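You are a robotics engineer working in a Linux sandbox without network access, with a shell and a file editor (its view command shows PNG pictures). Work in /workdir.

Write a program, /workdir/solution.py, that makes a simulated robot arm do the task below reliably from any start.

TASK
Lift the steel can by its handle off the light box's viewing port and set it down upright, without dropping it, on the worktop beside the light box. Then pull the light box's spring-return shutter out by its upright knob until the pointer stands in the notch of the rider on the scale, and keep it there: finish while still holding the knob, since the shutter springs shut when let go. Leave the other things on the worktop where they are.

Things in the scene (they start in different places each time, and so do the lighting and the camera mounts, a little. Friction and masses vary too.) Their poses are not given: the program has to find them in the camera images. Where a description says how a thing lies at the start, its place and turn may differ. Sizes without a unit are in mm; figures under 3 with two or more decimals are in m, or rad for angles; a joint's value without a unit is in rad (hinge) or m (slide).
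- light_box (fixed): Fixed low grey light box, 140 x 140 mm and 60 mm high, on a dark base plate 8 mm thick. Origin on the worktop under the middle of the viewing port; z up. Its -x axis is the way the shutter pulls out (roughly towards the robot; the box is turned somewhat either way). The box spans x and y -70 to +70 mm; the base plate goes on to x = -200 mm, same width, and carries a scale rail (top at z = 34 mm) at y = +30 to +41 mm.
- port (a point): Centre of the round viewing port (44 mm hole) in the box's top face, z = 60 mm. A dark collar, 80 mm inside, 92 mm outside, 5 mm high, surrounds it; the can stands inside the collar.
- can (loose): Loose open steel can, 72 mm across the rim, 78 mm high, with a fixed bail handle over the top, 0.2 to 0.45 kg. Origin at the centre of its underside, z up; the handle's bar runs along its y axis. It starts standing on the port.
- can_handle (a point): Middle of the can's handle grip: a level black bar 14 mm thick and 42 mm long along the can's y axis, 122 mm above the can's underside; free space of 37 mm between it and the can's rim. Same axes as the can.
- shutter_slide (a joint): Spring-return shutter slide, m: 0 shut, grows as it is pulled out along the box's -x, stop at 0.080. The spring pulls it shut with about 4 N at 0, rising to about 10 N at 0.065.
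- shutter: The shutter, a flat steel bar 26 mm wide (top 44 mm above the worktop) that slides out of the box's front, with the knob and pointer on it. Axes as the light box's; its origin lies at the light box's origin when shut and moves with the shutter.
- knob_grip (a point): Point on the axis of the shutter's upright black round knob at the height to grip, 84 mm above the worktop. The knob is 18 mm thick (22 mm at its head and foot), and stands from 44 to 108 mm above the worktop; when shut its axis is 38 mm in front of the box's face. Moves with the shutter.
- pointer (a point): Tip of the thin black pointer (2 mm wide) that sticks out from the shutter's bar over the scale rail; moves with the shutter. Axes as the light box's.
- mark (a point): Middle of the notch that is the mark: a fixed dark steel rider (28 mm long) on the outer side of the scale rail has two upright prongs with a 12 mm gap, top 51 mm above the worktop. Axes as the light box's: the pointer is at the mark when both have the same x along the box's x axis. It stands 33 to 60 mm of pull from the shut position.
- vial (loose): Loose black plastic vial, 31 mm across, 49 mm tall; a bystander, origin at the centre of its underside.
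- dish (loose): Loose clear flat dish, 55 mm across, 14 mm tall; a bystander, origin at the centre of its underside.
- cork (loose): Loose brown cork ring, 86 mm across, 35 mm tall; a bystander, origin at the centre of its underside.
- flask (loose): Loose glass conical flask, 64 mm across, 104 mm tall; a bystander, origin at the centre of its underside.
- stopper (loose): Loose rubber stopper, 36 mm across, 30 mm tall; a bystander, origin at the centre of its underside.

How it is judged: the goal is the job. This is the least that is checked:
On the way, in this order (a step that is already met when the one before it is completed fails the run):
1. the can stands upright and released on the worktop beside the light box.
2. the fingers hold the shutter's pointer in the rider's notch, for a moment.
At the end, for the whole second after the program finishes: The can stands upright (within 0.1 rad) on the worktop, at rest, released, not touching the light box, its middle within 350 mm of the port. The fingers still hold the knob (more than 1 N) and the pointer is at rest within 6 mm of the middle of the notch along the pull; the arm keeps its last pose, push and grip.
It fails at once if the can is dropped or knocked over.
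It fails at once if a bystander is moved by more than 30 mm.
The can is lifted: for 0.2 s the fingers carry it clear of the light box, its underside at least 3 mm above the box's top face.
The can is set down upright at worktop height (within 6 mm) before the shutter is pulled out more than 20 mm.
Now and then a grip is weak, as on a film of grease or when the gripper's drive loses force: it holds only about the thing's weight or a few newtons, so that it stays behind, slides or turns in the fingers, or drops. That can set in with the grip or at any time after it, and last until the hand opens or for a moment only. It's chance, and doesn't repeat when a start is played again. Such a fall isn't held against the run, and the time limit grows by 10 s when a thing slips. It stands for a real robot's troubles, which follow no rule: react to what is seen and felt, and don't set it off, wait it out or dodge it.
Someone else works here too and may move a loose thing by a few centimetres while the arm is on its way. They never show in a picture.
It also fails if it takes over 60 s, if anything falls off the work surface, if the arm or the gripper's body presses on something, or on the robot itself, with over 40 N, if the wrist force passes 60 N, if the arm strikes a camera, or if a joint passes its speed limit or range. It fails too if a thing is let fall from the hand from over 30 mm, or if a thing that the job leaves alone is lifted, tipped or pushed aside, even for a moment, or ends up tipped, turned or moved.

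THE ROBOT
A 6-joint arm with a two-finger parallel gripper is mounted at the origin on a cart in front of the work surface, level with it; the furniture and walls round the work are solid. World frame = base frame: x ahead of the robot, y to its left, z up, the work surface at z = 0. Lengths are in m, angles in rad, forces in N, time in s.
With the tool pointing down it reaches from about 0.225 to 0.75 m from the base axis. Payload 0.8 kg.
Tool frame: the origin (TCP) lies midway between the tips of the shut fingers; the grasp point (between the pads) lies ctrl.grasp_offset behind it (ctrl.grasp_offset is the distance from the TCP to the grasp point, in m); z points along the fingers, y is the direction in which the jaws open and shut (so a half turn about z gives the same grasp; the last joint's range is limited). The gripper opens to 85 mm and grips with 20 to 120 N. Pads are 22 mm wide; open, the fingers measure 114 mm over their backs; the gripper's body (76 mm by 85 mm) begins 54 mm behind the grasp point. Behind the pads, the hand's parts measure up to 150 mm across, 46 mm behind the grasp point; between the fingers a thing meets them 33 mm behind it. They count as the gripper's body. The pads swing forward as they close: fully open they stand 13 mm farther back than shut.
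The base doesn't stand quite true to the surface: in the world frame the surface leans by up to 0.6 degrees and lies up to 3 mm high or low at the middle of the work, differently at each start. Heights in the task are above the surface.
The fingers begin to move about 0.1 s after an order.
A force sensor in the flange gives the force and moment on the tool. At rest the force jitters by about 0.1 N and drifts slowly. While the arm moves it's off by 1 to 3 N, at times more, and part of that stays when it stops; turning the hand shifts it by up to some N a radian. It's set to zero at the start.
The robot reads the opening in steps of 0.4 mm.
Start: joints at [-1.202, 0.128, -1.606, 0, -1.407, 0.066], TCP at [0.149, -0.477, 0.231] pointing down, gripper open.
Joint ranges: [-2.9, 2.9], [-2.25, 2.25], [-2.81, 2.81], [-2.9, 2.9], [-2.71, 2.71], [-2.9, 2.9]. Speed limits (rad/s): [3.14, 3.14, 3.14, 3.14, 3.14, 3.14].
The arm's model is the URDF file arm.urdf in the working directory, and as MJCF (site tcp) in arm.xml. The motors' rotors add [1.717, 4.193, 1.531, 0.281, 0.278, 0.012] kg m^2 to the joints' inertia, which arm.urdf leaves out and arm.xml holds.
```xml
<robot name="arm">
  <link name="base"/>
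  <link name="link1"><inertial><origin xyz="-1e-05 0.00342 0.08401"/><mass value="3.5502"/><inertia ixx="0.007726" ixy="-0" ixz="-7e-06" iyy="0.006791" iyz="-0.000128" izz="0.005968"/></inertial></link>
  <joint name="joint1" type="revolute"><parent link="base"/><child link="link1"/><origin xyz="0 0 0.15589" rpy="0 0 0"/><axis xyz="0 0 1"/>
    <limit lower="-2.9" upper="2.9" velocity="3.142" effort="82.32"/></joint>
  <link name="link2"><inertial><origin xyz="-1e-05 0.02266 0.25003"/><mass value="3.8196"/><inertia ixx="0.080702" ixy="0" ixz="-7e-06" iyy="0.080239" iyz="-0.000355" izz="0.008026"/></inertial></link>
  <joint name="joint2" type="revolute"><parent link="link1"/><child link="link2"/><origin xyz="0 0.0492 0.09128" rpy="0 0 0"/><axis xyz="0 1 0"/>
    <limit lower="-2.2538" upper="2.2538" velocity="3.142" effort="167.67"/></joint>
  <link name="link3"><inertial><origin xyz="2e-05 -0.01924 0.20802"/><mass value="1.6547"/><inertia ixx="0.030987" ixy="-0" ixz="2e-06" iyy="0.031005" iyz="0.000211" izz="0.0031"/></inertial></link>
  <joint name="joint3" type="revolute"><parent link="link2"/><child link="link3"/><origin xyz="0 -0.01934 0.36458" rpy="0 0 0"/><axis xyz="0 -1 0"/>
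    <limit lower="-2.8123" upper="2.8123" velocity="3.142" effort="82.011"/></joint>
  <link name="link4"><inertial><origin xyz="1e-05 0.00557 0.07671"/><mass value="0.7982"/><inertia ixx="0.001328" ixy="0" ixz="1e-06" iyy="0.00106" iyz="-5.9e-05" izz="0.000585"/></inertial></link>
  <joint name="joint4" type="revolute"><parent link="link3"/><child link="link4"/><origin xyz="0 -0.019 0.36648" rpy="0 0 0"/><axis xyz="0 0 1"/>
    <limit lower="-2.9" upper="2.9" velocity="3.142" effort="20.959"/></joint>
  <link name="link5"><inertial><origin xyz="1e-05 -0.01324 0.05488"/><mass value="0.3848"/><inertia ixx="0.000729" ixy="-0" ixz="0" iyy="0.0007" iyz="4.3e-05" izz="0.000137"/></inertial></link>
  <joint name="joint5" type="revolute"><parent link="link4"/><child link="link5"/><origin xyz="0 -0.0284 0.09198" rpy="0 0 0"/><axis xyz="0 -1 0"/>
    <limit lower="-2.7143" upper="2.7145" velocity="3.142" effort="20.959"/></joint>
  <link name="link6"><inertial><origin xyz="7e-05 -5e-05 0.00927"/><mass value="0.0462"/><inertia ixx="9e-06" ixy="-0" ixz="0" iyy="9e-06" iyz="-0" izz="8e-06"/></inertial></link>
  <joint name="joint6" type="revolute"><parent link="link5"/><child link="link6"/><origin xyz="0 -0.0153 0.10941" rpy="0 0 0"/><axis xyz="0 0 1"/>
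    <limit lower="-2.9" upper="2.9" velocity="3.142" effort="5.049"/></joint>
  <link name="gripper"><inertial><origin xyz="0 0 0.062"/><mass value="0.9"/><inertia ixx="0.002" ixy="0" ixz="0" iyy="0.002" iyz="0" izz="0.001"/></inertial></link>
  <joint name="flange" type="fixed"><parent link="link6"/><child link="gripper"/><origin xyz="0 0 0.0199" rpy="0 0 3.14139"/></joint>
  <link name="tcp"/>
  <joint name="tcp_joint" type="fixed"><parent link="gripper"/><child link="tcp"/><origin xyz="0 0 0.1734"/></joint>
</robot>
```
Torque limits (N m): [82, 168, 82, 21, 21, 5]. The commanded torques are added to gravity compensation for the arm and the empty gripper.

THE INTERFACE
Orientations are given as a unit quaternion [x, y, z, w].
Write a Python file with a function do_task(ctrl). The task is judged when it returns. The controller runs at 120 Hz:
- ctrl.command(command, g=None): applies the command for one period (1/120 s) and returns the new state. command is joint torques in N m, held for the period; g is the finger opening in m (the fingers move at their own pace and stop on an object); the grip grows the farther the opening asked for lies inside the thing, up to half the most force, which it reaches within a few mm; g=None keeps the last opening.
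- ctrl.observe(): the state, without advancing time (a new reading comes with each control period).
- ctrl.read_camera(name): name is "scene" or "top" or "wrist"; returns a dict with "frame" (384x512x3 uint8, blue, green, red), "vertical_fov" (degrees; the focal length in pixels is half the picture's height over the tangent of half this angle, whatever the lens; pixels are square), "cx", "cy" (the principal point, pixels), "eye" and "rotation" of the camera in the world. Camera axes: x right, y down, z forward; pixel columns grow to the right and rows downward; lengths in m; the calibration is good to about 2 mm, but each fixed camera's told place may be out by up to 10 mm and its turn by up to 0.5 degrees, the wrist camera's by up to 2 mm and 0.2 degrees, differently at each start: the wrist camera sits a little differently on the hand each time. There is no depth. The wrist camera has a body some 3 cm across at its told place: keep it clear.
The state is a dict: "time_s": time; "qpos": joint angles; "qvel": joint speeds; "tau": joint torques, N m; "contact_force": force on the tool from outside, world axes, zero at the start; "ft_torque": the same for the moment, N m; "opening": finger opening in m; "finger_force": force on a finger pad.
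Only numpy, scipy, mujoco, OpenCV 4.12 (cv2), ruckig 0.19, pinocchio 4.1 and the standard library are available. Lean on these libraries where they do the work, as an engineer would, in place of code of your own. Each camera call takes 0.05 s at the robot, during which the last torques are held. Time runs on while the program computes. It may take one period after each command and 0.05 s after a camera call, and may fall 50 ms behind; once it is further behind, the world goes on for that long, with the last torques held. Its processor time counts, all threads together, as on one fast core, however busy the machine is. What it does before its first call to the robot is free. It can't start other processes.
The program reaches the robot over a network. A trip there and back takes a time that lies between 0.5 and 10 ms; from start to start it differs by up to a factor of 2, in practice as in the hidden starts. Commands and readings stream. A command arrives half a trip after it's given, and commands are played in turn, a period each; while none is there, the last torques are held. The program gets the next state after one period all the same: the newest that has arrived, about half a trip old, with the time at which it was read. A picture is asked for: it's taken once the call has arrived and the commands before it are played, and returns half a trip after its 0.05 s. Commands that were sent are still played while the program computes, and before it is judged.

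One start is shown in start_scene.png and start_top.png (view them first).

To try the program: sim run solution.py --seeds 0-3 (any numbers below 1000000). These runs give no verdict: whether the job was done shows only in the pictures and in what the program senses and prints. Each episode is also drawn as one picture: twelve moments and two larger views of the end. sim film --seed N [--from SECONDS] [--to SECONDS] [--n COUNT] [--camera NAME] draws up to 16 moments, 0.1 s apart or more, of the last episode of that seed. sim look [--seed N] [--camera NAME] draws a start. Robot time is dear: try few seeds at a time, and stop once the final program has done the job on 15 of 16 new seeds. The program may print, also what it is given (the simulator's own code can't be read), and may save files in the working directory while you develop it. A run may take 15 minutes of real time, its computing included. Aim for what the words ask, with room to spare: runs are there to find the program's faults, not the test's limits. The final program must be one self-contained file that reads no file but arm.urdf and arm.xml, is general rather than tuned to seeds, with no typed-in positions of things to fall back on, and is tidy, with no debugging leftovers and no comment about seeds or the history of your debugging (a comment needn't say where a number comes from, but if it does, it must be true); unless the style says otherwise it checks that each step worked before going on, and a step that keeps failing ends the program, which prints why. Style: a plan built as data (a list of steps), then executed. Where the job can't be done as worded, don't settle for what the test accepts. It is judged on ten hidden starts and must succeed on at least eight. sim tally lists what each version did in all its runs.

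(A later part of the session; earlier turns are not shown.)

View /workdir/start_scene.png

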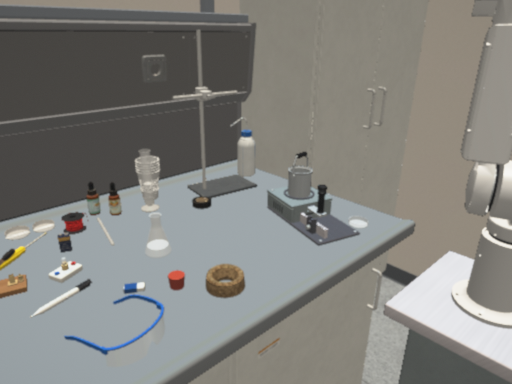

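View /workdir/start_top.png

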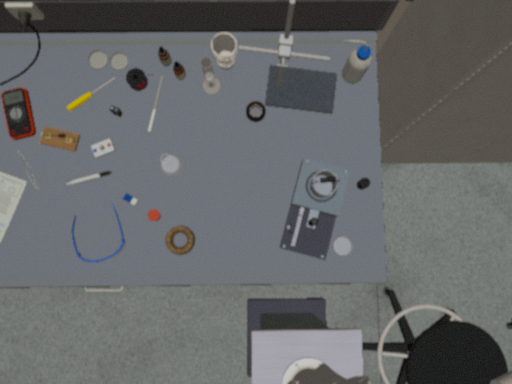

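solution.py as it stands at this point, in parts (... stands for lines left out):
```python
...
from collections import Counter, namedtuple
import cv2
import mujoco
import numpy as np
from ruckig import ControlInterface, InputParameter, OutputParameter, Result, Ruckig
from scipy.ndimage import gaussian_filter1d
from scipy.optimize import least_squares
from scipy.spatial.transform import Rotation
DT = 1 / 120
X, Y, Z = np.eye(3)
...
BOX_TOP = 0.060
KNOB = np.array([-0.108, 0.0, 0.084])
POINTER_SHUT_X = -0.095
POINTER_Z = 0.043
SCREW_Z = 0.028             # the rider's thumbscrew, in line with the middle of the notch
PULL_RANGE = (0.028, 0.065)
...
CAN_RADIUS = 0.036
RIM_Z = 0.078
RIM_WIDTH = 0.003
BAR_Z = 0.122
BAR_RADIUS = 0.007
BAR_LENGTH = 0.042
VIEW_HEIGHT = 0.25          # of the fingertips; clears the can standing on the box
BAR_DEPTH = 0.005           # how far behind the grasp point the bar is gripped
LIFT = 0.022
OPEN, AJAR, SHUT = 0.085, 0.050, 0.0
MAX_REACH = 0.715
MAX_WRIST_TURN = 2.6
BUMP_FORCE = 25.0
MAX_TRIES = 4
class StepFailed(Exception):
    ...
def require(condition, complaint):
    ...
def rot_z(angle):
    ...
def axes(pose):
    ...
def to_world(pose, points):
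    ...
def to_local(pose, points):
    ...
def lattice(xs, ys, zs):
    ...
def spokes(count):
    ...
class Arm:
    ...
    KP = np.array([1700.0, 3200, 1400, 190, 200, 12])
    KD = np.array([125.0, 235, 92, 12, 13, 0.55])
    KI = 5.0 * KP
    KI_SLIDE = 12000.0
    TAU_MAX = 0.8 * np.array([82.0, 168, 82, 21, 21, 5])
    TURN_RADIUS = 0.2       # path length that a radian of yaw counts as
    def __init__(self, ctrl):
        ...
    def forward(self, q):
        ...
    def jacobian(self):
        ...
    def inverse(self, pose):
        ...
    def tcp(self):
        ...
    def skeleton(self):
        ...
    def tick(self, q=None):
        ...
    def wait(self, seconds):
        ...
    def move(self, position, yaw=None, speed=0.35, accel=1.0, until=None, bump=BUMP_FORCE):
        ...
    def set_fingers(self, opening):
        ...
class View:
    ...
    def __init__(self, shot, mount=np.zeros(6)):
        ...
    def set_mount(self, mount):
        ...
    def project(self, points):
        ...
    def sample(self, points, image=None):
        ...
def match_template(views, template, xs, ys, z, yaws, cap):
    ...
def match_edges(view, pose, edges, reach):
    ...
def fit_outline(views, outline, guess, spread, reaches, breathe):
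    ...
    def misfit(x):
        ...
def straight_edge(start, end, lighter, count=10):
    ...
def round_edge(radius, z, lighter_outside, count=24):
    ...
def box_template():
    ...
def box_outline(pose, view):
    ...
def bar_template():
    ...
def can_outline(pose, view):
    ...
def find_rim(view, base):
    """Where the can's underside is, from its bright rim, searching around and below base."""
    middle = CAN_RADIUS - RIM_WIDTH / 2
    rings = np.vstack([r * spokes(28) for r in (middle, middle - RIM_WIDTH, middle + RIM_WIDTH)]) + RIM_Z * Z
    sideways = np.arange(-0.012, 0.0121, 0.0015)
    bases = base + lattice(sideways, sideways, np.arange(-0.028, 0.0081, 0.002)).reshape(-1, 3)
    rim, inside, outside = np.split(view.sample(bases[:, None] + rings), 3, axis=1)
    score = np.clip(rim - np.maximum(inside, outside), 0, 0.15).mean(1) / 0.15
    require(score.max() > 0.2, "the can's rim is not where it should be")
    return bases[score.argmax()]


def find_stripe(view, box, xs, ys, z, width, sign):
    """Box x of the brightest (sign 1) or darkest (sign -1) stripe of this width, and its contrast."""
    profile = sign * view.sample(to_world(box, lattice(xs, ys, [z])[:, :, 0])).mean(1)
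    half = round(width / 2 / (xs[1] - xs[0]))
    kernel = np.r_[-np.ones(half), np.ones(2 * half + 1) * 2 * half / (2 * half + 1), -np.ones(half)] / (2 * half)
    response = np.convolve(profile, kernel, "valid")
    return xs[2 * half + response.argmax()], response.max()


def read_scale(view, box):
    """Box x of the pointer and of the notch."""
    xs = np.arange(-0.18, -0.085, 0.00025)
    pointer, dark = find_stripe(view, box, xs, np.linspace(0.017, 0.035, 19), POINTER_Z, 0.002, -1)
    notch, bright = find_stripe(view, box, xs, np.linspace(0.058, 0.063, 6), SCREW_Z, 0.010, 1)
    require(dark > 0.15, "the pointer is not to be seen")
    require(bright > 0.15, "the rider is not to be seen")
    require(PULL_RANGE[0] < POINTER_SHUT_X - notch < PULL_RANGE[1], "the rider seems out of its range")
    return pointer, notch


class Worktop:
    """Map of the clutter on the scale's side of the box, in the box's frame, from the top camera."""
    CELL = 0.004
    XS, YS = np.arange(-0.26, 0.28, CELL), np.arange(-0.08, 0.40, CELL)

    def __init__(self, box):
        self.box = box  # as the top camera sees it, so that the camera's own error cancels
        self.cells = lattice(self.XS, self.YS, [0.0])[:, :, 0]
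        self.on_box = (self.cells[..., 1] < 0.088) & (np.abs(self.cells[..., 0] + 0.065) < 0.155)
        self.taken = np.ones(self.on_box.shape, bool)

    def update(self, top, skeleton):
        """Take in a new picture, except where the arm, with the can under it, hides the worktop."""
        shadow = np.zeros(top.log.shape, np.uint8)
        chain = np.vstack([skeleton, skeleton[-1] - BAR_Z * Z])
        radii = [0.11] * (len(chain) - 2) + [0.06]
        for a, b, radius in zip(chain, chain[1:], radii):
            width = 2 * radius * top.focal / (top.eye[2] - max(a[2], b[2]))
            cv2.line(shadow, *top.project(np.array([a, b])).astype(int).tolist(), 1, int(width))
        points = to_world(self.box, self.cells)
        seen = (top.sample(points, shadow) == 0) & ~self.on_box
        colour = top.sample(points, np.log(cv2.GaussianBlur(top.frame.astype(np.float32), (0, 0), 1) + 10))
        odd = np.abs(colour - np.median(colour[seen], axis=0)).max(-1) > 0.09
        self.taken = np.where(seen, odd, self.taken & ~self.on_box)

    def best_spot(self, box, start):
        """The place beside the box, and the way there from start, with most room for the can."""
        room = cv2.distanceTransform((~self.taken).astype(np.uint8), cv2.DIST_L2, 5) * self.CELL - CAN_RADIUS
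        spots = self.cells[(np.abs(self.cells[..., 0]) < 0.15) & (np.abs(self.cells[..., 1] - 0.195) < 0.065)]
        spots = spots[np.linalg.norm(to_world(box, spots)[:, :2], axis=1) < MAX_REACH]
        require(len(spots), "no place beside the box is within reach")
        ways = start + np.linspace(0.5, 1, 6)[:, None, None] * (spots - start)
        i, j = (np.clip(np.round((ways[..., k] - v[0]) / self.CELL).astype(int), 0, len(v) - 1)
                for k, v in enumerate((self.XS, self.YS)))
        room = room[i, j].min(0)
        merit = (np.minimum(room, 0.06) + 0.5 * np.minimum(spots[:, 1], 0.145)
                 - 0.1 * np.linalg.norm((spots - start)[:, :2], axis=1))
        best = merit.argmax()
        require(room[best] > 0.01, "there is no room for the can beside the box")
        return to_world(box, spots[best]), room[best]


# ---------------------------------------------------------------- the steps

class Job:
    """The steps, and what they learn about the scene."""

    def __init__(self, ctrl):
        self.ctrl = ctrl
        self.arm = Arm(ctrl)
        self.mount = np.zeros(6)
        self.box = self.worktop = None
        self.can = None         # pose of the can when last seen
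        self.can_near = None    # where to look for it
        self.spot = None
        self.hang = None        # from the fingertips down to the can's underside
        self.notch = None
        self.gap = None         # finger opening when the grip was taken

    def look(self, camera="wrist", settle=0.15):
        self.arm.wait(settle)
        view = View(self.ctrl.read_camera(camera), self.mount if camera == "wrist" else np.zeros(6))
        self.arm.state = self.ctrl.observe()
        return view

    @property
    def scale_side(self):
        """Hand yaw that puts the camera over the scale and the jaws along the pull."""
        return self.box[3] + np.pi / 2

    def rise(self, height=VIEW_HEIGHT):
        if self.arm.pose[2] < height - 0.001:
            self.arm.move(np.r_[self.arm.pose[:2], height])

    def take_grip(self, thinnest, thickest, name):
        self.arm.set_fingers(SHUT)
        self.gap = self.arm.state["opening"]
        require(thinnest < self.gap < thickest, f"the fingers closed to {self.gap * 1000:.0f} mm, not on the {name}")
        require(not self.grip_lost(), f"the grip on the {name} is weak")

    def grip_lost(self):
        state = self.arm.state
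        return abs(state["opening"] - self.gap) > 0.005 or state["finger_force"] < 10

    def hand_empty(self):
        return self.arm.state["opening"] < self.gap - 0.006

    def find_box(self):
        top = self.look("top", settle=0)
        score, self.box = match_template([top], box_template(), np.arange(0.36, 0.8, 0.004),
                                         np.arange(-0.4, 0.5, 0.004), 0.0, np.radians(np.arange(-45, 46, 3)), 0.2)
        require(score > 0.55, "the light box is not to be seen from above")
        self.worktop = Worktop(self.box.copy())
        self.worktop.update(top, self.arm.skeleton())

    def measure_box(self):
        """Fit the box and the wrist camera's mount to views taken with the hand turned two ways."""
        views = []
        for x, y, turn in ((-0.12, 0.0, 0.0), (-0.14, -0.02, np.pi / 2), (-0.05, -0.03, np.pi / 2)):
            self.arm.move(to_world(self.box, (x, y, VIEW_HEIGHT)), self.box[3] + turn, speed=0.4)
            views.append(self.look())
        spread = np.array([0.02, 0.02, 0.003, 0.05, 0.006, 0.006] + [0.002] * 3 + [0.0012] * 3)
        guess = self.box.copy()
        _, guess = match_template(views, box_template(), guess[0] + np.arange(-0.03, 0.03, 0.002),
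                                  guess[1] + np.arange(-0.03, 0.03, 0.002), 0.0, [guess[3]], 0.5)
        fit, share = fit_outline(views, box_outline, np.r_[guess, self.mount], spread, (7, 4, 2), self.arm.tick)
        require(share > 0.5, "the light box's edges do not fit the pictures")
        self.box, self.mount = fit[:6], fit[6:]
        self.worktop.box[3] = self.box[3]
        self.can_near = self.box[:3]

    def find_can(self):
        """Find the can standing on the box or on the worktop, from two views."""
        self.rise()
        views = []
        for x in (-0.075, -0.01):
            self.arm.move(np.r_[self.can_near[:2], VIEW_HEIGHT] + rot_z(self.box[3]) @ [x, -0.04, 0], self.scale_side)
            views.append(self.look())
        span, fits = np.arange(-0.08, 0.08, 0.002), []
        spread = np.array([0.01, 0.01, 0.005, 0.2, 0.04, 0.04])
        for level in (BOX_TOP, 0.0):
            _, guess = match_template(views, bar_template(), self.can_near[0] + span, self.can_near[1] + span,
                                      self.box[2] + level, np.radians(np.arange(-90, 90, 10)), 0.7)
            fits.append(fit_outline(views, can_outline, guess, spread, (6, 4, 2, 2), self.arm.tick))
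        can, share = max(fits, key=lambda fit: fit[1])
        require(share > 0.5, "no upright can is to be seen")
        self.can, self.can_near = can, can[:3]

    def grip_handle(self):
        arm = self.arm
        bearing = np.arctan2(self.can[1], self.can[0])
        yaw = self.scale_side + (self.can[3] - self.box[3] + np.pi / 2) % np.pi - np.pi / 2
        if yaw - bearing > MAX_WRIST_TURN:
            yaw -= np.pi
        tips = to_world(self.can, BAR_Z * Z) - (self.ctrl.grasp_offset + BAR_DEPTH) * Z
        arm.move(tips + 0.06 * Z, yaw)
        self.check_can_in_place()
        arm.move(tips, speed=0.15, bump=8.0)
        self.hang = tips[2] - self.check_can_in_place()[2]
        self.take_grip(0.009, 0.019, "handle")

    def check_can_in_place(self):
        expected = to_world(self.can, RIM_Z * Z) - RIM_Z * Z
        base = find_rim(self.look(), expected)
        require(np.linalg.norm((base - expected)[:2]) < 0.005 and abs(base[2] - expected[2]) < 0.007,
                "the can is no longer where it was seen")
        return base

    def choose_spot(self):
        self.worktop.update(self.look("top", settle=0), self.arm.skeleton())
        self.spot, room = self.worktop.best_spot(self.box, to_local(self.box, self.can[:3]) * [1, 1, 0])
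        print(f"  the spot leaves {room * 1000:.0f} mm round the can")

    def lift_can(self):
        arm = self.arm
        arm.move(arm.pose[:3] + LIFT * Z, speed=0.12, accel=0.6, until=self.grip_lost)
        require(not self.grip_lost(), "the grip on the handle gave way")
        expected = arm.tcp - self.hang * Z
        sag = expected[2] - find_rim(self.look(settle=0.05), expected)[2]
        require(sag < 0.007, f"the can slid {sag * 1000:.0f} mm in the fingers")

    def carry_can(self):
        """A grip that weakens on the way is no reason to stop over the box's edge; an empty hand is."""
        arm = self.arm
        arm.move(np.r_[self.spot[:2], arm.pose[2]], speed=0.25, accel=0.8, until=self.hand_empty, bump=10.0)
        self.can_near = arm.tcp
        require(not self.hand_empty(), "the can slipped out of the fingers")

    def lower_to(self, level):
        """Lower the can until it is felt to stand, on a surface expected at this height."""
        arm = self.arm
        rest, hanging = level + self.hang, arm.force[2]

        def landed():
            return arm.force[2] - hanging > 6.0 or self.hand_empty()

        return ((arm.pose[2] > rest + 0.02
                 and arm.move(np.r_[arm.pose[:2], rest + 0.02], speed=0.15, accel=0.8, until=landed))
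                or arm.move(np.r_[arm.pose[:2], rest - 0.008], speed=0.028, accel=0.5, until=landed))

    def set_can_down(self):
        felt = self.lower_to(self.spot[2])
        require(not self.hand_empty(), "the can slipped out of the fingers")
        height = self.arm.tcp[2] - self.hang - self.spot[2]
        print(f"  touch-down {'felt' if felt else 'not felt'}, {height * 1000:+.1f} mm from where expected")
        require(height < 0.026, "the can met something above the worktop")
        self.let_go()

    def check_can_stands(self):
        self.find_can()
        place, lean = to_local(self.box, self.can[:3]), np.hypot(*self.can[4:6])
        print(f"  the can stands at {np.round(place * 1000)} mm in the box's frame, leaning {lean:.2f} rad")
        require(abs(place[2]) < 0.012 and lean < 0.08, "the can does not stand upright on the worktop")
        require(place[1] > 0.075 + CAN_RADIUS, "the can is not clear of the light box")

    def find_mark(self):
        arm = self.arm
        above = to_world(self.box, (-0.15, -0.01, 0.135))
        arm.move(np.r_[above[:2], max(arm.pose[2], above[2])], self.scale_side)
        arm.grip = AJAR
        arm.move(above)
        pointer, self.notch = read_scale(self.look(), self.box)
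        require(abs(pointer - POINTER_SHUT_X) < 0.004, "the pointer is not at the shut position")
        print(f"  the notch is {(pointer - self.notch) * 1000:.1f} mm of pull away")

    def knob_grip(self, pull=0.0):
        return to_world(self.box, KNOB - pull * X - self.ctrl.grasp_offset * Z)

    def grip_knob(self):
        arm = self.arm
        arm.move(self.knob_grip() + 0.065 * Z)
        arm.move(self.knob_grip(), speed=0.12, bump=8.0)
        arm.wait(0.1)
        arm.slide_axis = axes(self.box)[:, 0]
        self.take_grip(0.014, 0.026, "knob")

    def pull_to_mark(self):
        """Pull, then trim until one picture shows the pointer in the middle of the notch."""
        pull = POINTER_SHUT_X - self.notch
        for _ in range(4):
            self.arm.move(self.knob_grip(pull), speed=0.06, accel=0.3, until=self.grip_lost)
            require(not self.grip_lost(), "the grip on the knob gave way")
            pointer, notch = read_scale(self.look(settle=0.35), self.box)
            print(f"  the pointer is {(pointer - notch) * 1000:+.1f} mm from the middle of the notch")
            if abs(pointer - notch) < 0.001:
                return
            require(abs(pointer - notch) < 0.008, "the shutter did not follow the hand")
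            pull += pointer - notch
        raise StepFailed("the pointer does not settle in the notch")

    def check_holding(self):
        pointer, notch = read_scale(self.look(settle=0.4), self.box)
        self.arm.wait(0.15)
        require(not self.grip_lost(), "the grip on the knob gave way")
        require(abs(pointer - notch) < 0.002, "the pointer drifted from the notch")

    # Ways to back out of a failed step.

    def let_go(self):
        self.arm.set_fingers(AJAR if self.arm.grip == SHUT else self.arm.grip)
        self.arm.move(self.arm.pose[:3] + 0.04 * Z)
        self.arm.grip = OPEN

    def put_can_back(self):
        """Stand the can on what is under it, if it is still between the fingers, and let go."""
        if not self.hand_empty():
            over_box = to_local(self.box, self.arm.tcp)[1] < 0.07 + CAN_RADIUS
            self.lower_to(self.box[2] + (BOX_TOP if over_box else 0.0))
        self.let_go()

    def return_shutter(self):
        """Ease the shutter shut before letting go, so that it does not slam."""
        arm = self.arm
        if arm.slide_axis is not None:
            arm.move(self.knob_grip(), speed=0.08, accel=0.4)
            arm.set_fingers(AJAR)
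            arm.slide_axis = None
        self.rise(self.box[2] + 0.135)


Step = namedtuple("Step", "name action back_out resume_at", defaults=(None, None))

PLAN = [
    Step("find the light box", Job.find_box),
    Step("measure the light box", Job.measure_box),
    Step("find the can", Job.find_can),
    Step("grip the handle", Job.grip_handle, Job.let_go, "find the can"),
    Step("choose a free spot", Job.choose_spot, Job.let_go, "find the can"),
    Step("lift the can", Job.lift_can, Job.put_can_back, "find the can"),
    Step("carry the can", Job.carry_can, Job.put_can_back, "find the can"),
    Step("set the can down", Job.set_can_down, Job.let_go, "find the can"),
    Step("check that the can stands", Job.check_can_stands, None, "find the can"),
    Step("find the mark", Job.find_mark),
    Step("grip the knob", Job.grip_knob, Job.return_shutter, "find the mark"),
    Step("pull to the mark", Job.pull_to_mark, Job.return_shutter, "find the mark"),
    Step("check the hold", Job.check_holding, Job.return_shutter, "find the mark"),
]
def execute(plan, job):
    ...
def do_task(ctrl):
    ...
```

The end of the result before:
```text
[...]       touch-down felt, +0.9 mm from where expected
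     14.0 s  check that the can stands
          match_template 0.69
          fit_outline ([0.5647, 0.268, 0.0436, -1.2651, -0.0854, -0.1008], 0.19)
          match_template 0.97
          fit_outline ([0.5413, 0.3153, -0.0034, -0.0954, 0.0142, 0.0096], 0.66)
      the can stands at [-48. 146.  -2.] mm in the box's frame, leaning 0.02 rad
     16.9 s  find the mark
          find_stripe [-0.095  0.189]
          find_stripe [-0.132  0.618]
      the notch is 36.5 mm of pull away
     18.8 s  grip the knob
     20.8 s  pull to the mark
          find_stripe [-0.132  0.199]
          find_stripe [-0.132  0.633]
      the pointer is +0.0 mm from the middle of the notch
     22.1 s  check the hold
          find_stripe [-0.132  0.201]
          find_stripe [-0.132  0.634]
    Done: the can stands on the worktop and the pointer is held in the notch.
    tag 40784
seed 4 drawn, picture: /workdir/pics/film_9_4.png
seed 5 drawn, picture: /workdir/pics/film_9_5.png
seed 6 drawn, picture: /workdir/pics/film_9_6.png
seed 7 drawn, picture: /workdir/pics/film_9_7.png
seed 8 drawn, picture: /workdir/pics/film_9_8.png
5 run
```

```bash
cd /workdir; cat > dev/t4.py <<'E'
import sys,pickle,glob; sys.path.insert(0,'.')
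import solution as S
from solution import *
def resp(view, box, xs, ys, z, width, sign):
    profile = sign * view.sample(to_world(box, lattice(xs, ys, [z])[:, :, 0])).mean(1)
    half = round(width / 2 / (xs[1] - xs[0]))
    kernel = np.r_[-np.ones(half), np.ones(2 * half + 1) * 2 * half / (2 * half + 1), -np.ones(half)] / (2 * half)
    r = np.convolve(profile, kernel, "valid"); x=xs[2*half:-2*half]; k=r.argmax()
    return '%.1f %.2f/%.2f'%(x[k]*1000,r[k],r[abs(x-x[k])>max(.004,width)].max())
for f in sorted(glob.glob('dev/run_*.pkl')):
    d=pickle.load(open(f,'rb')); sh=d['shots']
    _,box=match_template([View(sh[0][2])], box_template(), np.arange(0.36, 0.8, 0.004),np.arange(-0.4, 0.5, 0.004), 0.0, np.radians(np.arange(-45, 46, 3)), 0.2)
    V=[View(s[2]) for s in sh if s[0]=='wrist']
    s,g=match_template(V[:3], box_template(), box[0] + np.arange(-0.03, 0.03, 0.002), box[1] + np.arange(-0.03, 0.03, 0.002), 0.0, [box[3]], 0.5)
    spread = np.array([0.02, 0.02, 0.003, 0.05, 0.006, 0.006] + [0.002] * 3 + [0.0012] * 3)
    fit,share=fit_outline(V[:3],box_outline,np.r_[g,np.zeros(6)],spread,(7,4,2),lambda:None)
    for v in V: v.set_mount(fit[6:])
    B=fit[:6]; xs=np.arange(-0.18, -0.08, 0.00025); print(f)
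    for v in (V[10],V[-1]):
        print('  ',[resp(v,B,xs,np.linspace(.017,.035,19),POINTER_Z,w,-1) for w in (.002,.003,.004)],resp(v,B,xs,np.linspace(0.058, 0.063, 6), SCREW_Z, 0.010, 1))
    def req(c,m): print('%.2f'%sys._getframe(1).f_locals['score'].max(),end=' ')
    S.require=req
    c=B[:3]+.06*Z
    for k,dz in ((5,0),(6,0),(7,.022)):
        print('   rim',end=' ')
        for off in ([0,0,0],[0,0,.02],[.02,0,0],[0,.03,0],[-.03,-.02,0]): b=find_rim(V[k],c+dz*Z+off); print(np.round((b-c-dz*Z-off)*1000).astype(int),end=' | ')
        print()
E
python dev/t4.py
```

```text
dev/run_25845.pkl
   ['-94.7 0.20/0.01', '-94.7 0.22/0.01', '-95.0 0.20/0.01'] -138.2 0.48/0.01
   ['-138.0 0.22/0.04', '-138.0 0.22/0.04', '-138.0 0.18/0.03'] -138.2 0.50/0.00
   rim 0.46 [0 3 4] | 0.46 [  0   3 -16] | 0.15 [-10  12 -16] | 0.15 [ -4 -12   8] | 0.12 [12  0  4] | 
   rim 0.52 [0 3 2] | 0.52 [  0   3 -18] | 0.17 [ -4   7 -24] | 0.24 [ -4 -12   8] | 0.14 [-10  12   0] | 
   rim 0.38 [0 3 4] | 0.38 [  0   3 -16] | 0.20 [  0   7 -10] | 0.26 [  9 -12   4] | 0.17 [  1  -5 -24] | 
dev/run_33323.pkl
   ['-94.7 0.23/0.02', '-94.7 0.26/0.02', '-94.7 0.24/0.02'] -146.2 0.38/0.00
   ['-146.2 0.32/0.07', '-146.2 0.30/0.05', '-146.2 0.25/0.04'] -146.2 0.40/0.00
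   rim 0.79 [1 0 2] | 0.79 [  1   0 -18] | 0.33 [-12  -9 -24] | 0.16 [ 4 -8 -2] | 0.11 [  6   6 -10] | 
   rim 0.75 [1 0 2] | 0.75 [  1   0 -18] | 0.36 [-12  -8 -16] | 0.26 [ 12  -8 -10] | 0.16 [-7  0  0] | 
   rim 0.57 [1 0 2] | 0.57 [  1   0 -18] | 0.33 [ -9 -12 -28] | 0.23 [12  0  8] | 0.20 [-7 -3 -6] | 
dev/run_40784.pkl
   ['-95.2 0.19/0.01', '-95.2 0.21/0.01', '-95.2 0.19/0.01'] -131.7 0.62/0.00
   ['-131.7 0.20/0.06', '-131.7 0.20/0.05', '-131.5 0.17/0.03'] -131.7 0.63/0.00
   rim 0.74 [ 0 -2  2] | 0.74 [  0  -2 -18] | 0.25 [-12   9   2] | 0.18 [ -2 -12   8] | 0.16 [7 2 4] | 
   rim 0.75 [ 0 -2  2] | 0.75 [  0  -2 -18] | 0.27 [-12   9 -18] | 0.23 [ -2 -11   6] | 0.21 [-12  -6   4] | 
   rim 0.54 [ 0 -2  2] | 0.54 [  0  -2 -18] | 0.24 [ -7  12 -12] | 0.21 [ -2 -11   4] | 0.24 [ -6  -3 -20] | 
dev/run_45981.pkl
   ['-95.2 0.14/0.01', '-95.2 0.17/0.01', '-95.0 0.16/0.01'] -146.7 0.52/0.01
   ['-146.5 0.18/0.07', '-146.5 0.18/0.06', '-146.5 0.15/0.05'] -146.7 0.55/0.01
   rim 0.56 [ 0 -2  0] | 0.56 [  0  -2 -20] | 0.30 [-12   6 -16] | 0.16 [  4 -12   0] | 0.12 [ 12  -8 -28] | 
   rim 0.64 [1 0 2] | 0.64 [  1   0 -18] | 0.32 [-12   6 -26] | 0.26 [  4 -10   6] | 0.15 [-3  9  6] | 
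   rim 0.49 [1 0 0] | 0.49 [  1   0 -20] | 0.30 [ -9   7 -22] | 0.27 [ 4 -9  6] | 0.22 [ 12  -8 -10] | 
dev/run_53659.pkl
   ['-94.7 0.18/0.02', '-94.7 0.21/0.02', '-94.7 0.19/0.01'] -128.0 0.61/0.01
   ['-128.0 0.27/0.06', '-128.0 0.26/0.06', '-128.0 0.22/0.05'] -127.7 0.62/0.00
   rim 0.71 [1 2 6] | 0.71 [  1   2 -14] | 0.33 [-12   4 -24] | 0.16 [-12  -6 -10] | 0.16 [  3   4 -18] | 
   rim 0.71 [1 0 4] | 0.71 [  1   0 -16] | 0.29 [ -9   6 -12] | 0.22 [  7 -12   6] | 0.17 [-10   4   8] | 
   rim 0.56 [1 0 2] | 0.56 [  1   0 -18] | 0.29 [-2  7  8] | 0.19 [  9 -12   8] | 0.22 [ -6   4 -10] | 
dev/run_69583.pkl
   ['-94.7 0.32/0.02', '-94.7 0.35/0.02', '-94.7 0.32/0.02'] -133.0 0.48/0.01
   ['-132.5 0.39/0.06', '-132.5 0.36/0.04', '-132.2 0.29/0.03'] -132.7 0.52/0.01
   rim 0.79 [1 0 4] | 0.79 [  1   0 -16] | 0.24 [-12  10  -2] | 0.16 [ -3 -12   4] | 0.16 [ -9  10 -26] | 
   rim 0.79 [1 0 2] | 0.79 [  1   0 -18] | 0.26 [-10  12   0] | 0.23 [ -3 -10   8] | 0.20 [1 0 6] | 
   rim 0.57 [1 0 0] | 0.57 [  1   0 -20] | 0.24 [-7  4 -4] | 0.20 [ -3 -10   8] | 0.18 [-9  7  8] | 
dev/run_91588.pkl
   ['-95.0 0.12/0.01', '-95.2 0.14/0.01', '-95.2 0.13/0.01'] -153.5 0.58/0.00
   ['-95.0 0.13/0.01', '-95.0 0.15/0.01', '-95.0 0.13/0.01'] -153.5 0.58/0.01
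   rim 0.70 [-2 -3  4] | 0.70 [ -2  -3 -16] | 0.22 [  4 -11 -10] | 0.12 [ -4 -12   8] | 0.20 [ 12  -6 -12] | 
   rim 0.70 [-2 -3  4] | 0.70 [ -2  -3 -16] | 0.24 [-9 12  8] | 0.18 [ -4 -12   2] | 0.16 [12  3 -2] | 
   rim 0.58 [-2 -3  2] | 0.58 [ -2  -3 -18] | 0.21 [-7  3  0] | 0.19 [ -4 -12   4] | 0.21 [-4 -4 -2] |
```

```bash
cd /workdir; python - <<'E'
s=open('solution.py').read()
def rep(a,b):
    global s
    assert s.count(a)==1,a
    s=s.replace(a,b)
a=s.index("def find_stripe"); b=s.index("class Worktop")
s=s[:a]+'''def find_stripe(view, box, ys, z, width, sign, name):
    """Box x of the one bright (sign 1) or dark (sign -1) stripe that crosses a band along the scale."""
    step = 0.00025
    xs = np.arange(-0.18, -0.082, step)
    profile = sign * view.sample(to_world(box, lattice(xs, ys, [z])[:, :, 0])).mean(1)
    half = round(width / 2 / step)
    flank, middle = np.full(half, -0.5 / half), np.full(2 * half + 1, 1 / (2 * half + 1))
    contrast = np.convolve(profile, np.r_[flank, middle, flank], "valid")
    xs = xs[2 * half:-2 * half]
    x = xs[contrast.argmax()]
    rival = contrast[np.abs(xs - x) > width + 0.002].max()
    require(contrast.max() > max(0.05, 1.4 * rival), f"the {name} is not to be seen")
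    return x


def read_scale(view, box):
    """Box x of the pointer and of the notch."""
    pointer = find_stripe(view, box, np.linspace(0.017, 0.035, 19), POINTER_Z, 0.003, -1, "pointer")
    notch = find_stripe(view, box, np.linspace(0.058, 0.063, 6), SCREW_Z, 0.010, 1, "rider")
    require(PULL_RANGE[0] < POINTER_SHUT_X - notch < PULL_RANGE[1], "the rider seems out of its range")
    return pointer, notch


'''+s[b:]
rep("score.max() > 0.2,","score.max() > 0.25,")
rep('''        sag = expected[2] - find_rim(self.look(settle=0.05), expected)[2]
        require(sag < 0.007, f"the can slid {sag * 1000:.0f} mm in the fingers")''','''        shift = np.linalg.norm(find_rim(self.look(settle=0.05), expected) - expected)
        require(shift < 0.008, f"the can shifted {shift * 1000:.0f} mm in the fingers")''')
open('solution.py','w').write(s)
E
cat > dev/fault.py <<'E'

# injected faults (development only)
_once=set()
def _first(k):
    if k in _once: return False
    _once.add(k); return True
def _inj(name,fn):
    i=[s.name for s in PLAN].index(name); old=PLAN[i].action
    PLAN[i]=PLAN[i]._replace(action=lambda job: fn(job,old) if _first(name) else old(job))
def _moved(job,old): job.can=job.can+[0.015,0.02,0,0,0,0]; old(job)
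def _stay(job,old):
    job.arm.grip=job.gap+0.002; job.arm.wait(0.3); job.grip_lost=lambda:False
    try: old(job)
    finally: del job.grip_lost; job.arm.grip=SHUT
def _fall(job,old):
    t=job.arm.tick; n=[0]
    def tick(q=None):
        if job.arm.pose[2]<job.spot[2]+job.hang+0.008:
            n[0]+=1; job.arm.grip=0.03 if n[0]<25 else SHUT
            if n[0]==25: job.gap=0.05
        t(q)
    job.arm.tick=tick
    try: old(job)
    finally: del job.arm.tick
def _knob(job,old):
    t=job.arm.tick; n=[0]
    def tick(q=None):
        n[0]+=1
        if n[0]==60: job.arm.grip=0.04
        t(q)
    job.arm.tick=tick
    try: old(job)
    finally: del job.arm.tick
_inj("grip the handle",_moved);_inj("lift the can",_stay);_inj("set the can down",_fall);_inj("pull to the mark",_knob)
E
cat solution.py dev/rec.py dev/fault.py > dev/runf.py; sim run dev/runf.py --seeds 5 | grep -v -e match_t -e fit_out -e find_stripe
```

```text
seed 5: stopped at 60.00 s: out of time (60.0 s, 0.5 s of it while the program computed)
  peaks (forces smoothed over 0.04 s; joint_speed as a share of its limit): {'wrist_N': 11.66, 'joint_speed': 0.63}
  printed:
      0.0 s  find the light box
      0.1 s  measure the light box
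      5.3 s  find the can
      7.1 s  grip the handle
          rim score 0.28
          find_rim [ -7.5  -7.5 -22. ]
      failed: the can is no longer where it was seen
      8.9 s  find the can
     11.1 s  grip the handle
          rim score 0.73
          find_rim [ 0.  0. -0.]
          rim score 0.72
          find_rim [ 0.  0. -0.]
     13.8 s  choose a free spot
      the spot leaves 38 mm round the can
     13.8 s  lift the can
          rim score 0.55
          find_rim [  0.   0. -24.]
      failed: the can shifted 24 mm in the fingers
     16.0 s  find the can
     18.6 s  grip the handle
          rim score 0.73
          find_rim [ 0.  0. -0.]
          rim score 0.70
          find_rim [ 0.  0. -0.]
     21.2 s  choose a free spot
      the spot leaves 38 mm round the can
     21.2 s  lift the can
          rim score 0.58
          find_rim [0.  1.5 2. ]
     21.9 s  carry the can
     22.9 s  set the can down
      failed: the can slipped out of the fingers
     25.4 s  find the can
     28.3 s  grip the handle
          rim score 0.75
          find_rim [0. 0. 2.]
          rim score 0.71
          find_rim [ 0.  0. -0.]
     31.1 s  choose a free spot
      the spot leaves 38 mm round the can
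     31.1 s  lift the can
          rim score 0.59
          find_rim [ 0.  0. -0.]
     31.8 s  carry the can
     31.9 s  set the can down
      touch-down felt, +0.2 mm from where expected
     34.1 s  check that the can stands
      the can stands at [ 20. 133.  -0.] mm in the box's frame, leaning 0.01 rad
     37.0 s  find the mark
      the notch is 58.5 mm of pull away
     39.0 s  grip the knob
     41.0 s  pull to the mark
      failed: the grip on the knob gave way
     43.3 s  find the mark
      the notch is 58.5 mm of pull away
     44.2 s  grip the knob
     46.1 s  pull to the mark
      failed: the pointer is not to be seen
     50.1 s  find the mark
      the notch is 58.5 mm of pull away
     50.9 s  grip the knob
     52.9 s  pull to the mark
      failed: the pointer is not to be seen
     56.8 s  find the mark
      the notch is 58.5 mm of pull away
     57.7 s  grip the knob
     59.6 s  pull to the mark
    tag 91588
seed 5 drawn, picture: /workdir/pics/film_10_5.png
1 run
```

```bash
cd /workdir; python - <<'E'
import sys,pickle; sys.path.insert(0,'.')
from solution import *
ims=[]
for tag,B in (('91588',[0.6144, 0.1673, -0.0048, -0.1267, 0.0137, 0.002, -0.0009, -0.0002, -0.0009, -0.0001, 0.0004, -0.0003]),('45981',[0.5721, 0.0793, -0.0007, -0.163, 0.0135, -0.0076, -0.0005, -0.0013, 0.0023, 0.0012, -0.0013, -0.0004])):
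    d=pickle.load(open(f'dev/run_{tag}.pkl','rb')); B=np.array(B)
    v=View(d['shots'][-2][2],B[6:])
    xs=np.arange(-.18,-.06,.00015)
    im=v.sample(to_world(B,lattice(xs,np.arange(.07,-.005,-.00015),[.043])[:,:,0]),v.frame).transpose(1,0,2).copy()
    p=v.sample(to_world(B,lattice(xs,np.linspace(.017,.035,19),[.043])[:,:,0])).mean(1)
    pl=np.full((300,len(xs),3),255,np.uint8); cv2.polylines(pl,[np.c_[np.arange(len(xs)),150-(p-np.median(p))*300].astype(np.int32)],False,(0,0,0))
    ims.append(np.vstack([cv2.convertScaleAbs(im,alpha=1.4),pl]))
cv2.imwrite('dev/m.png',np.hstack(ims))
E
```

View /workdir/dev/m.png

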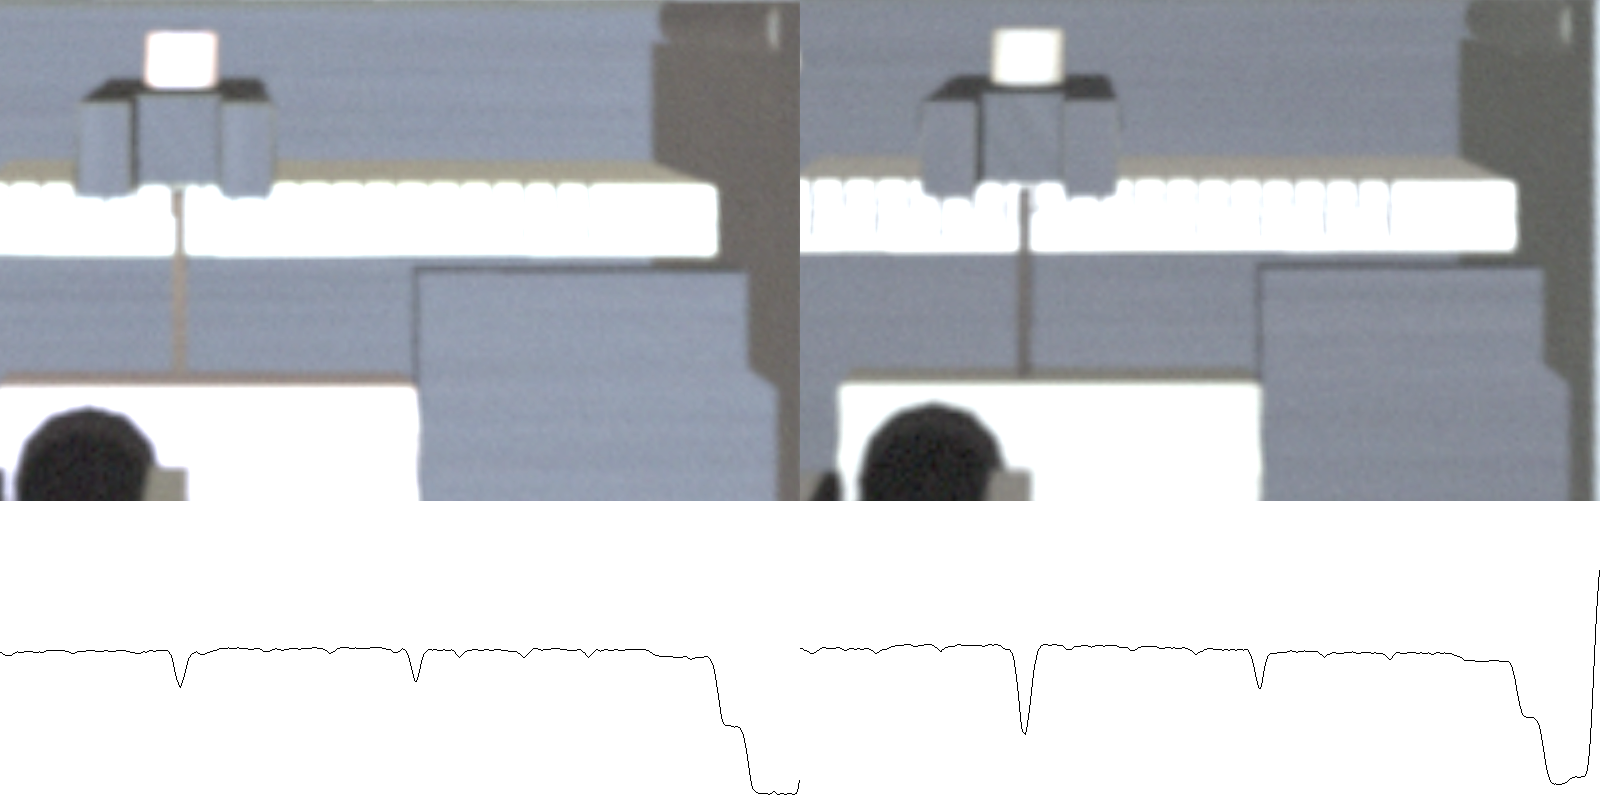

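```bash
cd /workdir; python - <<'E'
s=open('dev/t4.py').read()
s=s[:s.index("    for v in (V[10]")]+'''    for v in (V[-3],V[-1]) if len(V)<20 else (V[-2],V[-1]):
        print('  ',[resp(v,B,xs,np.linspace(a,b,9),POINTER_Z,w,-1) for a,b,w in ((.033,.036,.003),(.033,.038,.003),(.033,.04,.003),(.033,.037,.004))])
'''
open('dev/t5.py','w').write(s)
E
python dev/t5.py
```

```text
dev/run_25845.pkl
   ['-94.7 0.38/0.08', '-94.7 0.39/0.08', '-94.7 0.39/0.08', '-95.0 0.30/0.07']
   ['-138.2 0.50/0.07', '-138.2 0.52/0.07', '-138.2 0.53/0.07', '-138.2 0.43/0.06']
dev/run_33323.pkl
   ['-94.7 0.38/0.13', '-94.7 0.39/0.13', '-94.7 0.39/0.13', '-95.0 0.30/0.11']
   ['-146.0 0.43/0.11', '-145.7 0.44/0.12', '-145.7 0.47/0.13', '-147.0 0.33/0.09']
dev/run_40784.pkl
   ['-95.0 0.36/0.07', '-95.0 0.36/0.07', '-95.0 0.37/0.07', '-95.2 0.28/0.06']
   ['-131.2 0.41/0.07', '-131.2 0.41/0.07', '-131.2 0.41/0.08', '-131.2 0.38/0.06']
dev/run_45981.pkl
   ['-95.0 0.38/0.08', '-95.0 0.38/0.09', '-95.0 0.38/0.09', '-95.2 0.30/0.07']
   ['-146.2 0.36/0.08', '-146.2 0.37/0.09', '-146.2 0.36/0.10', '-147.2 0.31/0.07']
dev/run_53659.pkl
   ['-94.7 0.39/0.09', '-94.7 0.39/0.10', '-94.7 0.40/0.10', '-94.7 0.31/0.08']
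   ['-128.2 0.53/0.09', '-128.2 0.56/0.10', '-128.2 0.54/0.10', '-128.2 0.47/0.07']
dev/run_69583.pkl
   ['-94.7 0.46/0.12', '-94.7 0.46/0.13', '-94.7 0.47/0.13', '-95.0 0.37/0.10']
   ['-132.5 0.47/0.10', '-132.7 0.45/0.12', '-132.7 0.48/0.12', '-131.5 0.36/0.09']
dev/run_91588.pkl
   ['-153.2 0.28/0.06', '-153.2 0.29/0.07', '-153.2 0.32/0.07', '-153.5 0.21/0.05']
   ['-94.7 0.34/0.07', '-94.7 0.35/0.07', '-94.7 0.35/0.07', '-95.0 0.27/0.05']
```

```bash
cd /workdir; python - <<'E'
s=open('solution.py').read()
def rep(a,b):
    global s
    assert s.count(a)==1,a
    s=s.replace(a,b)
rep('np.linspace(0.017, 0.035, 19)','np.linspace(0.033, 0.038, 9)')
rep('"""Box x of the pointer and of the notch."""','"""Box x of the pointer, seen against the white rail, and of the notch, from its thumbscrew."""')
rep("if abs(pointer - notch) < 0.001:","if abs(pointer - notch) < 0.0012:")
rep("abs(pointer - notch) < 0.002,","abs(pointer - notch) < 0.0025,")
rep('''    def return_shutter(self):''','''    def take_can_back(self):
        """Carry the can, if it is still between the fingers, back to the port, and let go."""
        if not self.hand_empty():
            self.can_near = self.box[:3]
            above_port = self.box[:3] + (BOX_TOP + LIFT + self.hang) * Z
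            self.rise(above_port[2])
            self.arm.move(above_port, speed=0.25, accel=0.8, bump=10.0)
        self.put_can_back()

    def return_shutter(self):''')
rep('Job.set_can_down, Job.let_go,','Job.set_can_down, Job.take_can_back,')
rep('''    # Ways to back out of a failed step.

    def let_go(self):
''','''    # Releasing things, and ways to back out of a failed step.

    def let_go(self):
''')
open('solution.py','w').write(s)
E
sim run solution.py --seeds 100-105
```

```text
seed 100: ran (24.01 s, 0.34 s of it while the program computed)
  peaks (forces smoothed over 0.04 s; joint_speed as a share of its limit): {'wrist_N': 10.49, 'joint_speed': 0.64}
  printed:
      0.0 s  find the light box
      0.1 s  measure the light box
      5.0 s  find the can
      6.8 s  grip the handle
      9.7 s  choose a free spot
      the spot leaves 63 mm round the can
      9.8 s  lift the can
     10.4 s  carry the can
     11.6 s  set the can down
      touch-down felt, +8.5 mm from where expected
     13.9 s  check that the can stands
      the can stands at [-40. 148.   1.] mm in the box's frame, leaning 0.01 rad
     16.9 s  find the mark
      the notch is 33.3 mm of pull away
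     18.9 s  grip the knob
     20.8 s  pull to the mark
      the pointer is -0.3 mm from the middle of the notch
     22.1 s  check the hold
    Done: the can stands on the worktop and the pointer is held in the notch.
seed 101: ran (24.62 s, 0.46 s of it while the program computed)
  peaks (forces smoothed over 0.04 s; joint_speed as a share of its limit): {'wrist_N': 11.81, 'joint_speed': 0.64}
  printed:
      0.0 s  find the light box
      0.1 s  measure the light box
      5.1 s  find the can
      7.0 s  grip the handle
      9.7 s  choose a free spot
      the spot leaves 84 mm round the can
      9.8 s  lift the can
     10.4 s  carry the can
     11.5 s  set the can down
      touch-down felt, +1.0 mm from where expected
     14.2 s  check that the can stands
      the can stands at [  1. 147.  -1.] mm in the box's frame, leaning 0.01 rad
     17.1 s  find the mark
      the notch is 52.3 mm of pull away
     19.1 s  grip the knob
     21.1 s  pull to the mark
      the pointer is +1.0 mm from the middle of the notch
     22.7 s  check the hold
    Done: the can stands on the worktop and the pointer is held in the notch.
seed 102: ran (24.67 s, 0.38 s of it while the program computed)
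  peaks (forces smoothed over 0.04 s; joint_speed as a share of its limit): {'wrist_N': 12.28, 'joint_speed': 0.63}
  printed:
      0.0 s  find the light box
      0.1 s  measure the light box
      5.3 s  find the can
      7.2 s  grip the handle
      9.9 s  choose a free spot
      the spot leaves 108 mm round the can
     10.0 s  lift the can
     10.6 s  carry the can
     11.7 s  set the can down
      touch-down felt, -0.7 mm from where expected
     14.4 s  check that the can stands
      the can stands at [  1. 150.  -2.] mm in the box's frame, leaning 0.02 rad
     17.3 s  find the mark
      the notch is 41.0 mm of pull away
     19.4 s  grip the knob
     21.3 s  pull to the mark
      the pointer is +0.5 mm from the middle of the notch
     22.8 s  check the hold
    Done: the can stands on the worktop and the pointer is held in the notch.
seed 103: ran (24.27 s, 0.46 s of it while the program computed)
  peaks (forces smoothed over 0.04 s; joint_speed as a share of its limit): {'wrist_N': 10.59, 'joint_speed': 0.65}
  printed:
      0.0 s  find the light box
      0.1 s  measure the light box
      5.0 s  find the can
      7.0 s  grip the handle
      9.6 s  choose a free spot
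      the spot leaves 62 mm round the can
      9.6 s  lift the can
     10.2 s  carry the can
     11.4 s  set the can down
      touch-down felt, +0.5 mm from where expected
     14.0 s  check that the can stands
      the can stands at [ 45. 149.  -1.] mm in the box's frame, leaning 0.01 rad
     16.9 s  find the mark
      the notch is 36.8 mm of pull away
     19.1 s  grip the knob
     21.0 s  pull to the mark
      the pointer is +1.0 mm from the middle of the notch
     22.4 s  check the hold
    Done: the can stands on the worktop and the pointer is held in the notch.
seed 104: ran (24.12 s, 0.08 s of it while the program computed)
  peaks (forces smoothed over 0.04 s; joint_speed as a share of its limit): {'wrist_N': 11.61, 'joint_speed': 0.63}
  printed:
      0.0 s  find the light box
      0.1 s  measure the light box
      5.1 s  find the can
      6.8 s  grip the handle
      9.4 s  choose a free spot
      the spot leaves 72 mm round the can
      9.5 s  lift the can
     10.1 s  carry the can
     11.2 s  set the can down
      touch-down felt, -0.2 mm from where expected
     13.8 s  check that the can stands
      the can stands at [ -4. 149.  -1.] mm in the box's frame, leaning 0.01 rad
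     16.7 s  find the mark
      the notch is 49.5 mm of pull away
     18.7 s  grip the knob
     20.7 s  pull to the mark
      the pointer is -0.3 mm from the middle of the notch
     22.2 s  check the hold
    Done: the can stands on the worktop and the pointer is held in the notch.
seed 105: ran (24.08 s, 0.13 s of it while the program computed)
  peaks (forces smoothed over 0.04 s; joint_speed as a share of its limit): {'wrist_N': 12.43, 'joint_speed': 0.64}
  printed:
      0.0 s  find the light box
      0.1 s  measure the light box
      5.0 s  find the can
      7.0 s  grip the handle
      9.4 s  choose a free spot
      the spot leaves 126 mm round the can
      9.5 s  lift the can
     10.1 s  carry the can
     11.1 s  set the can down
      touch-down felt, +0.3 mm from where expected
     13.8 s  check that the can stands
      the can stands at [ -0. 149.  -1.] mm in the box's frame, leaning 0.01 rad
     16.7 s  find the mark
      the notch is 49.0 mm of pull away
     18.7 s  grip the knob
     20.6 s  pull to the mark
      the pointer is +0.3 mm from the middle of the notch
     22.2 s  check the hold
    Done: the can stands on the worktop and the pointer is held in the notch.
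seed 100 drawn, picture: /workdir/pics/film_16_100.png
seed 101 drawn, picture: /workdir/pics/film_16_101.png
seed 102 drawn, picture: /workdir/pics/film_16_102.png
seed 103 drawn, picture: /workdir/pics/film_16_103.png
seed 104 drawn, picture: /workdir/pics/film_16_104.png
seed 105 drawn, picture: /workdir/pics/film_16_105.png
6 run
```

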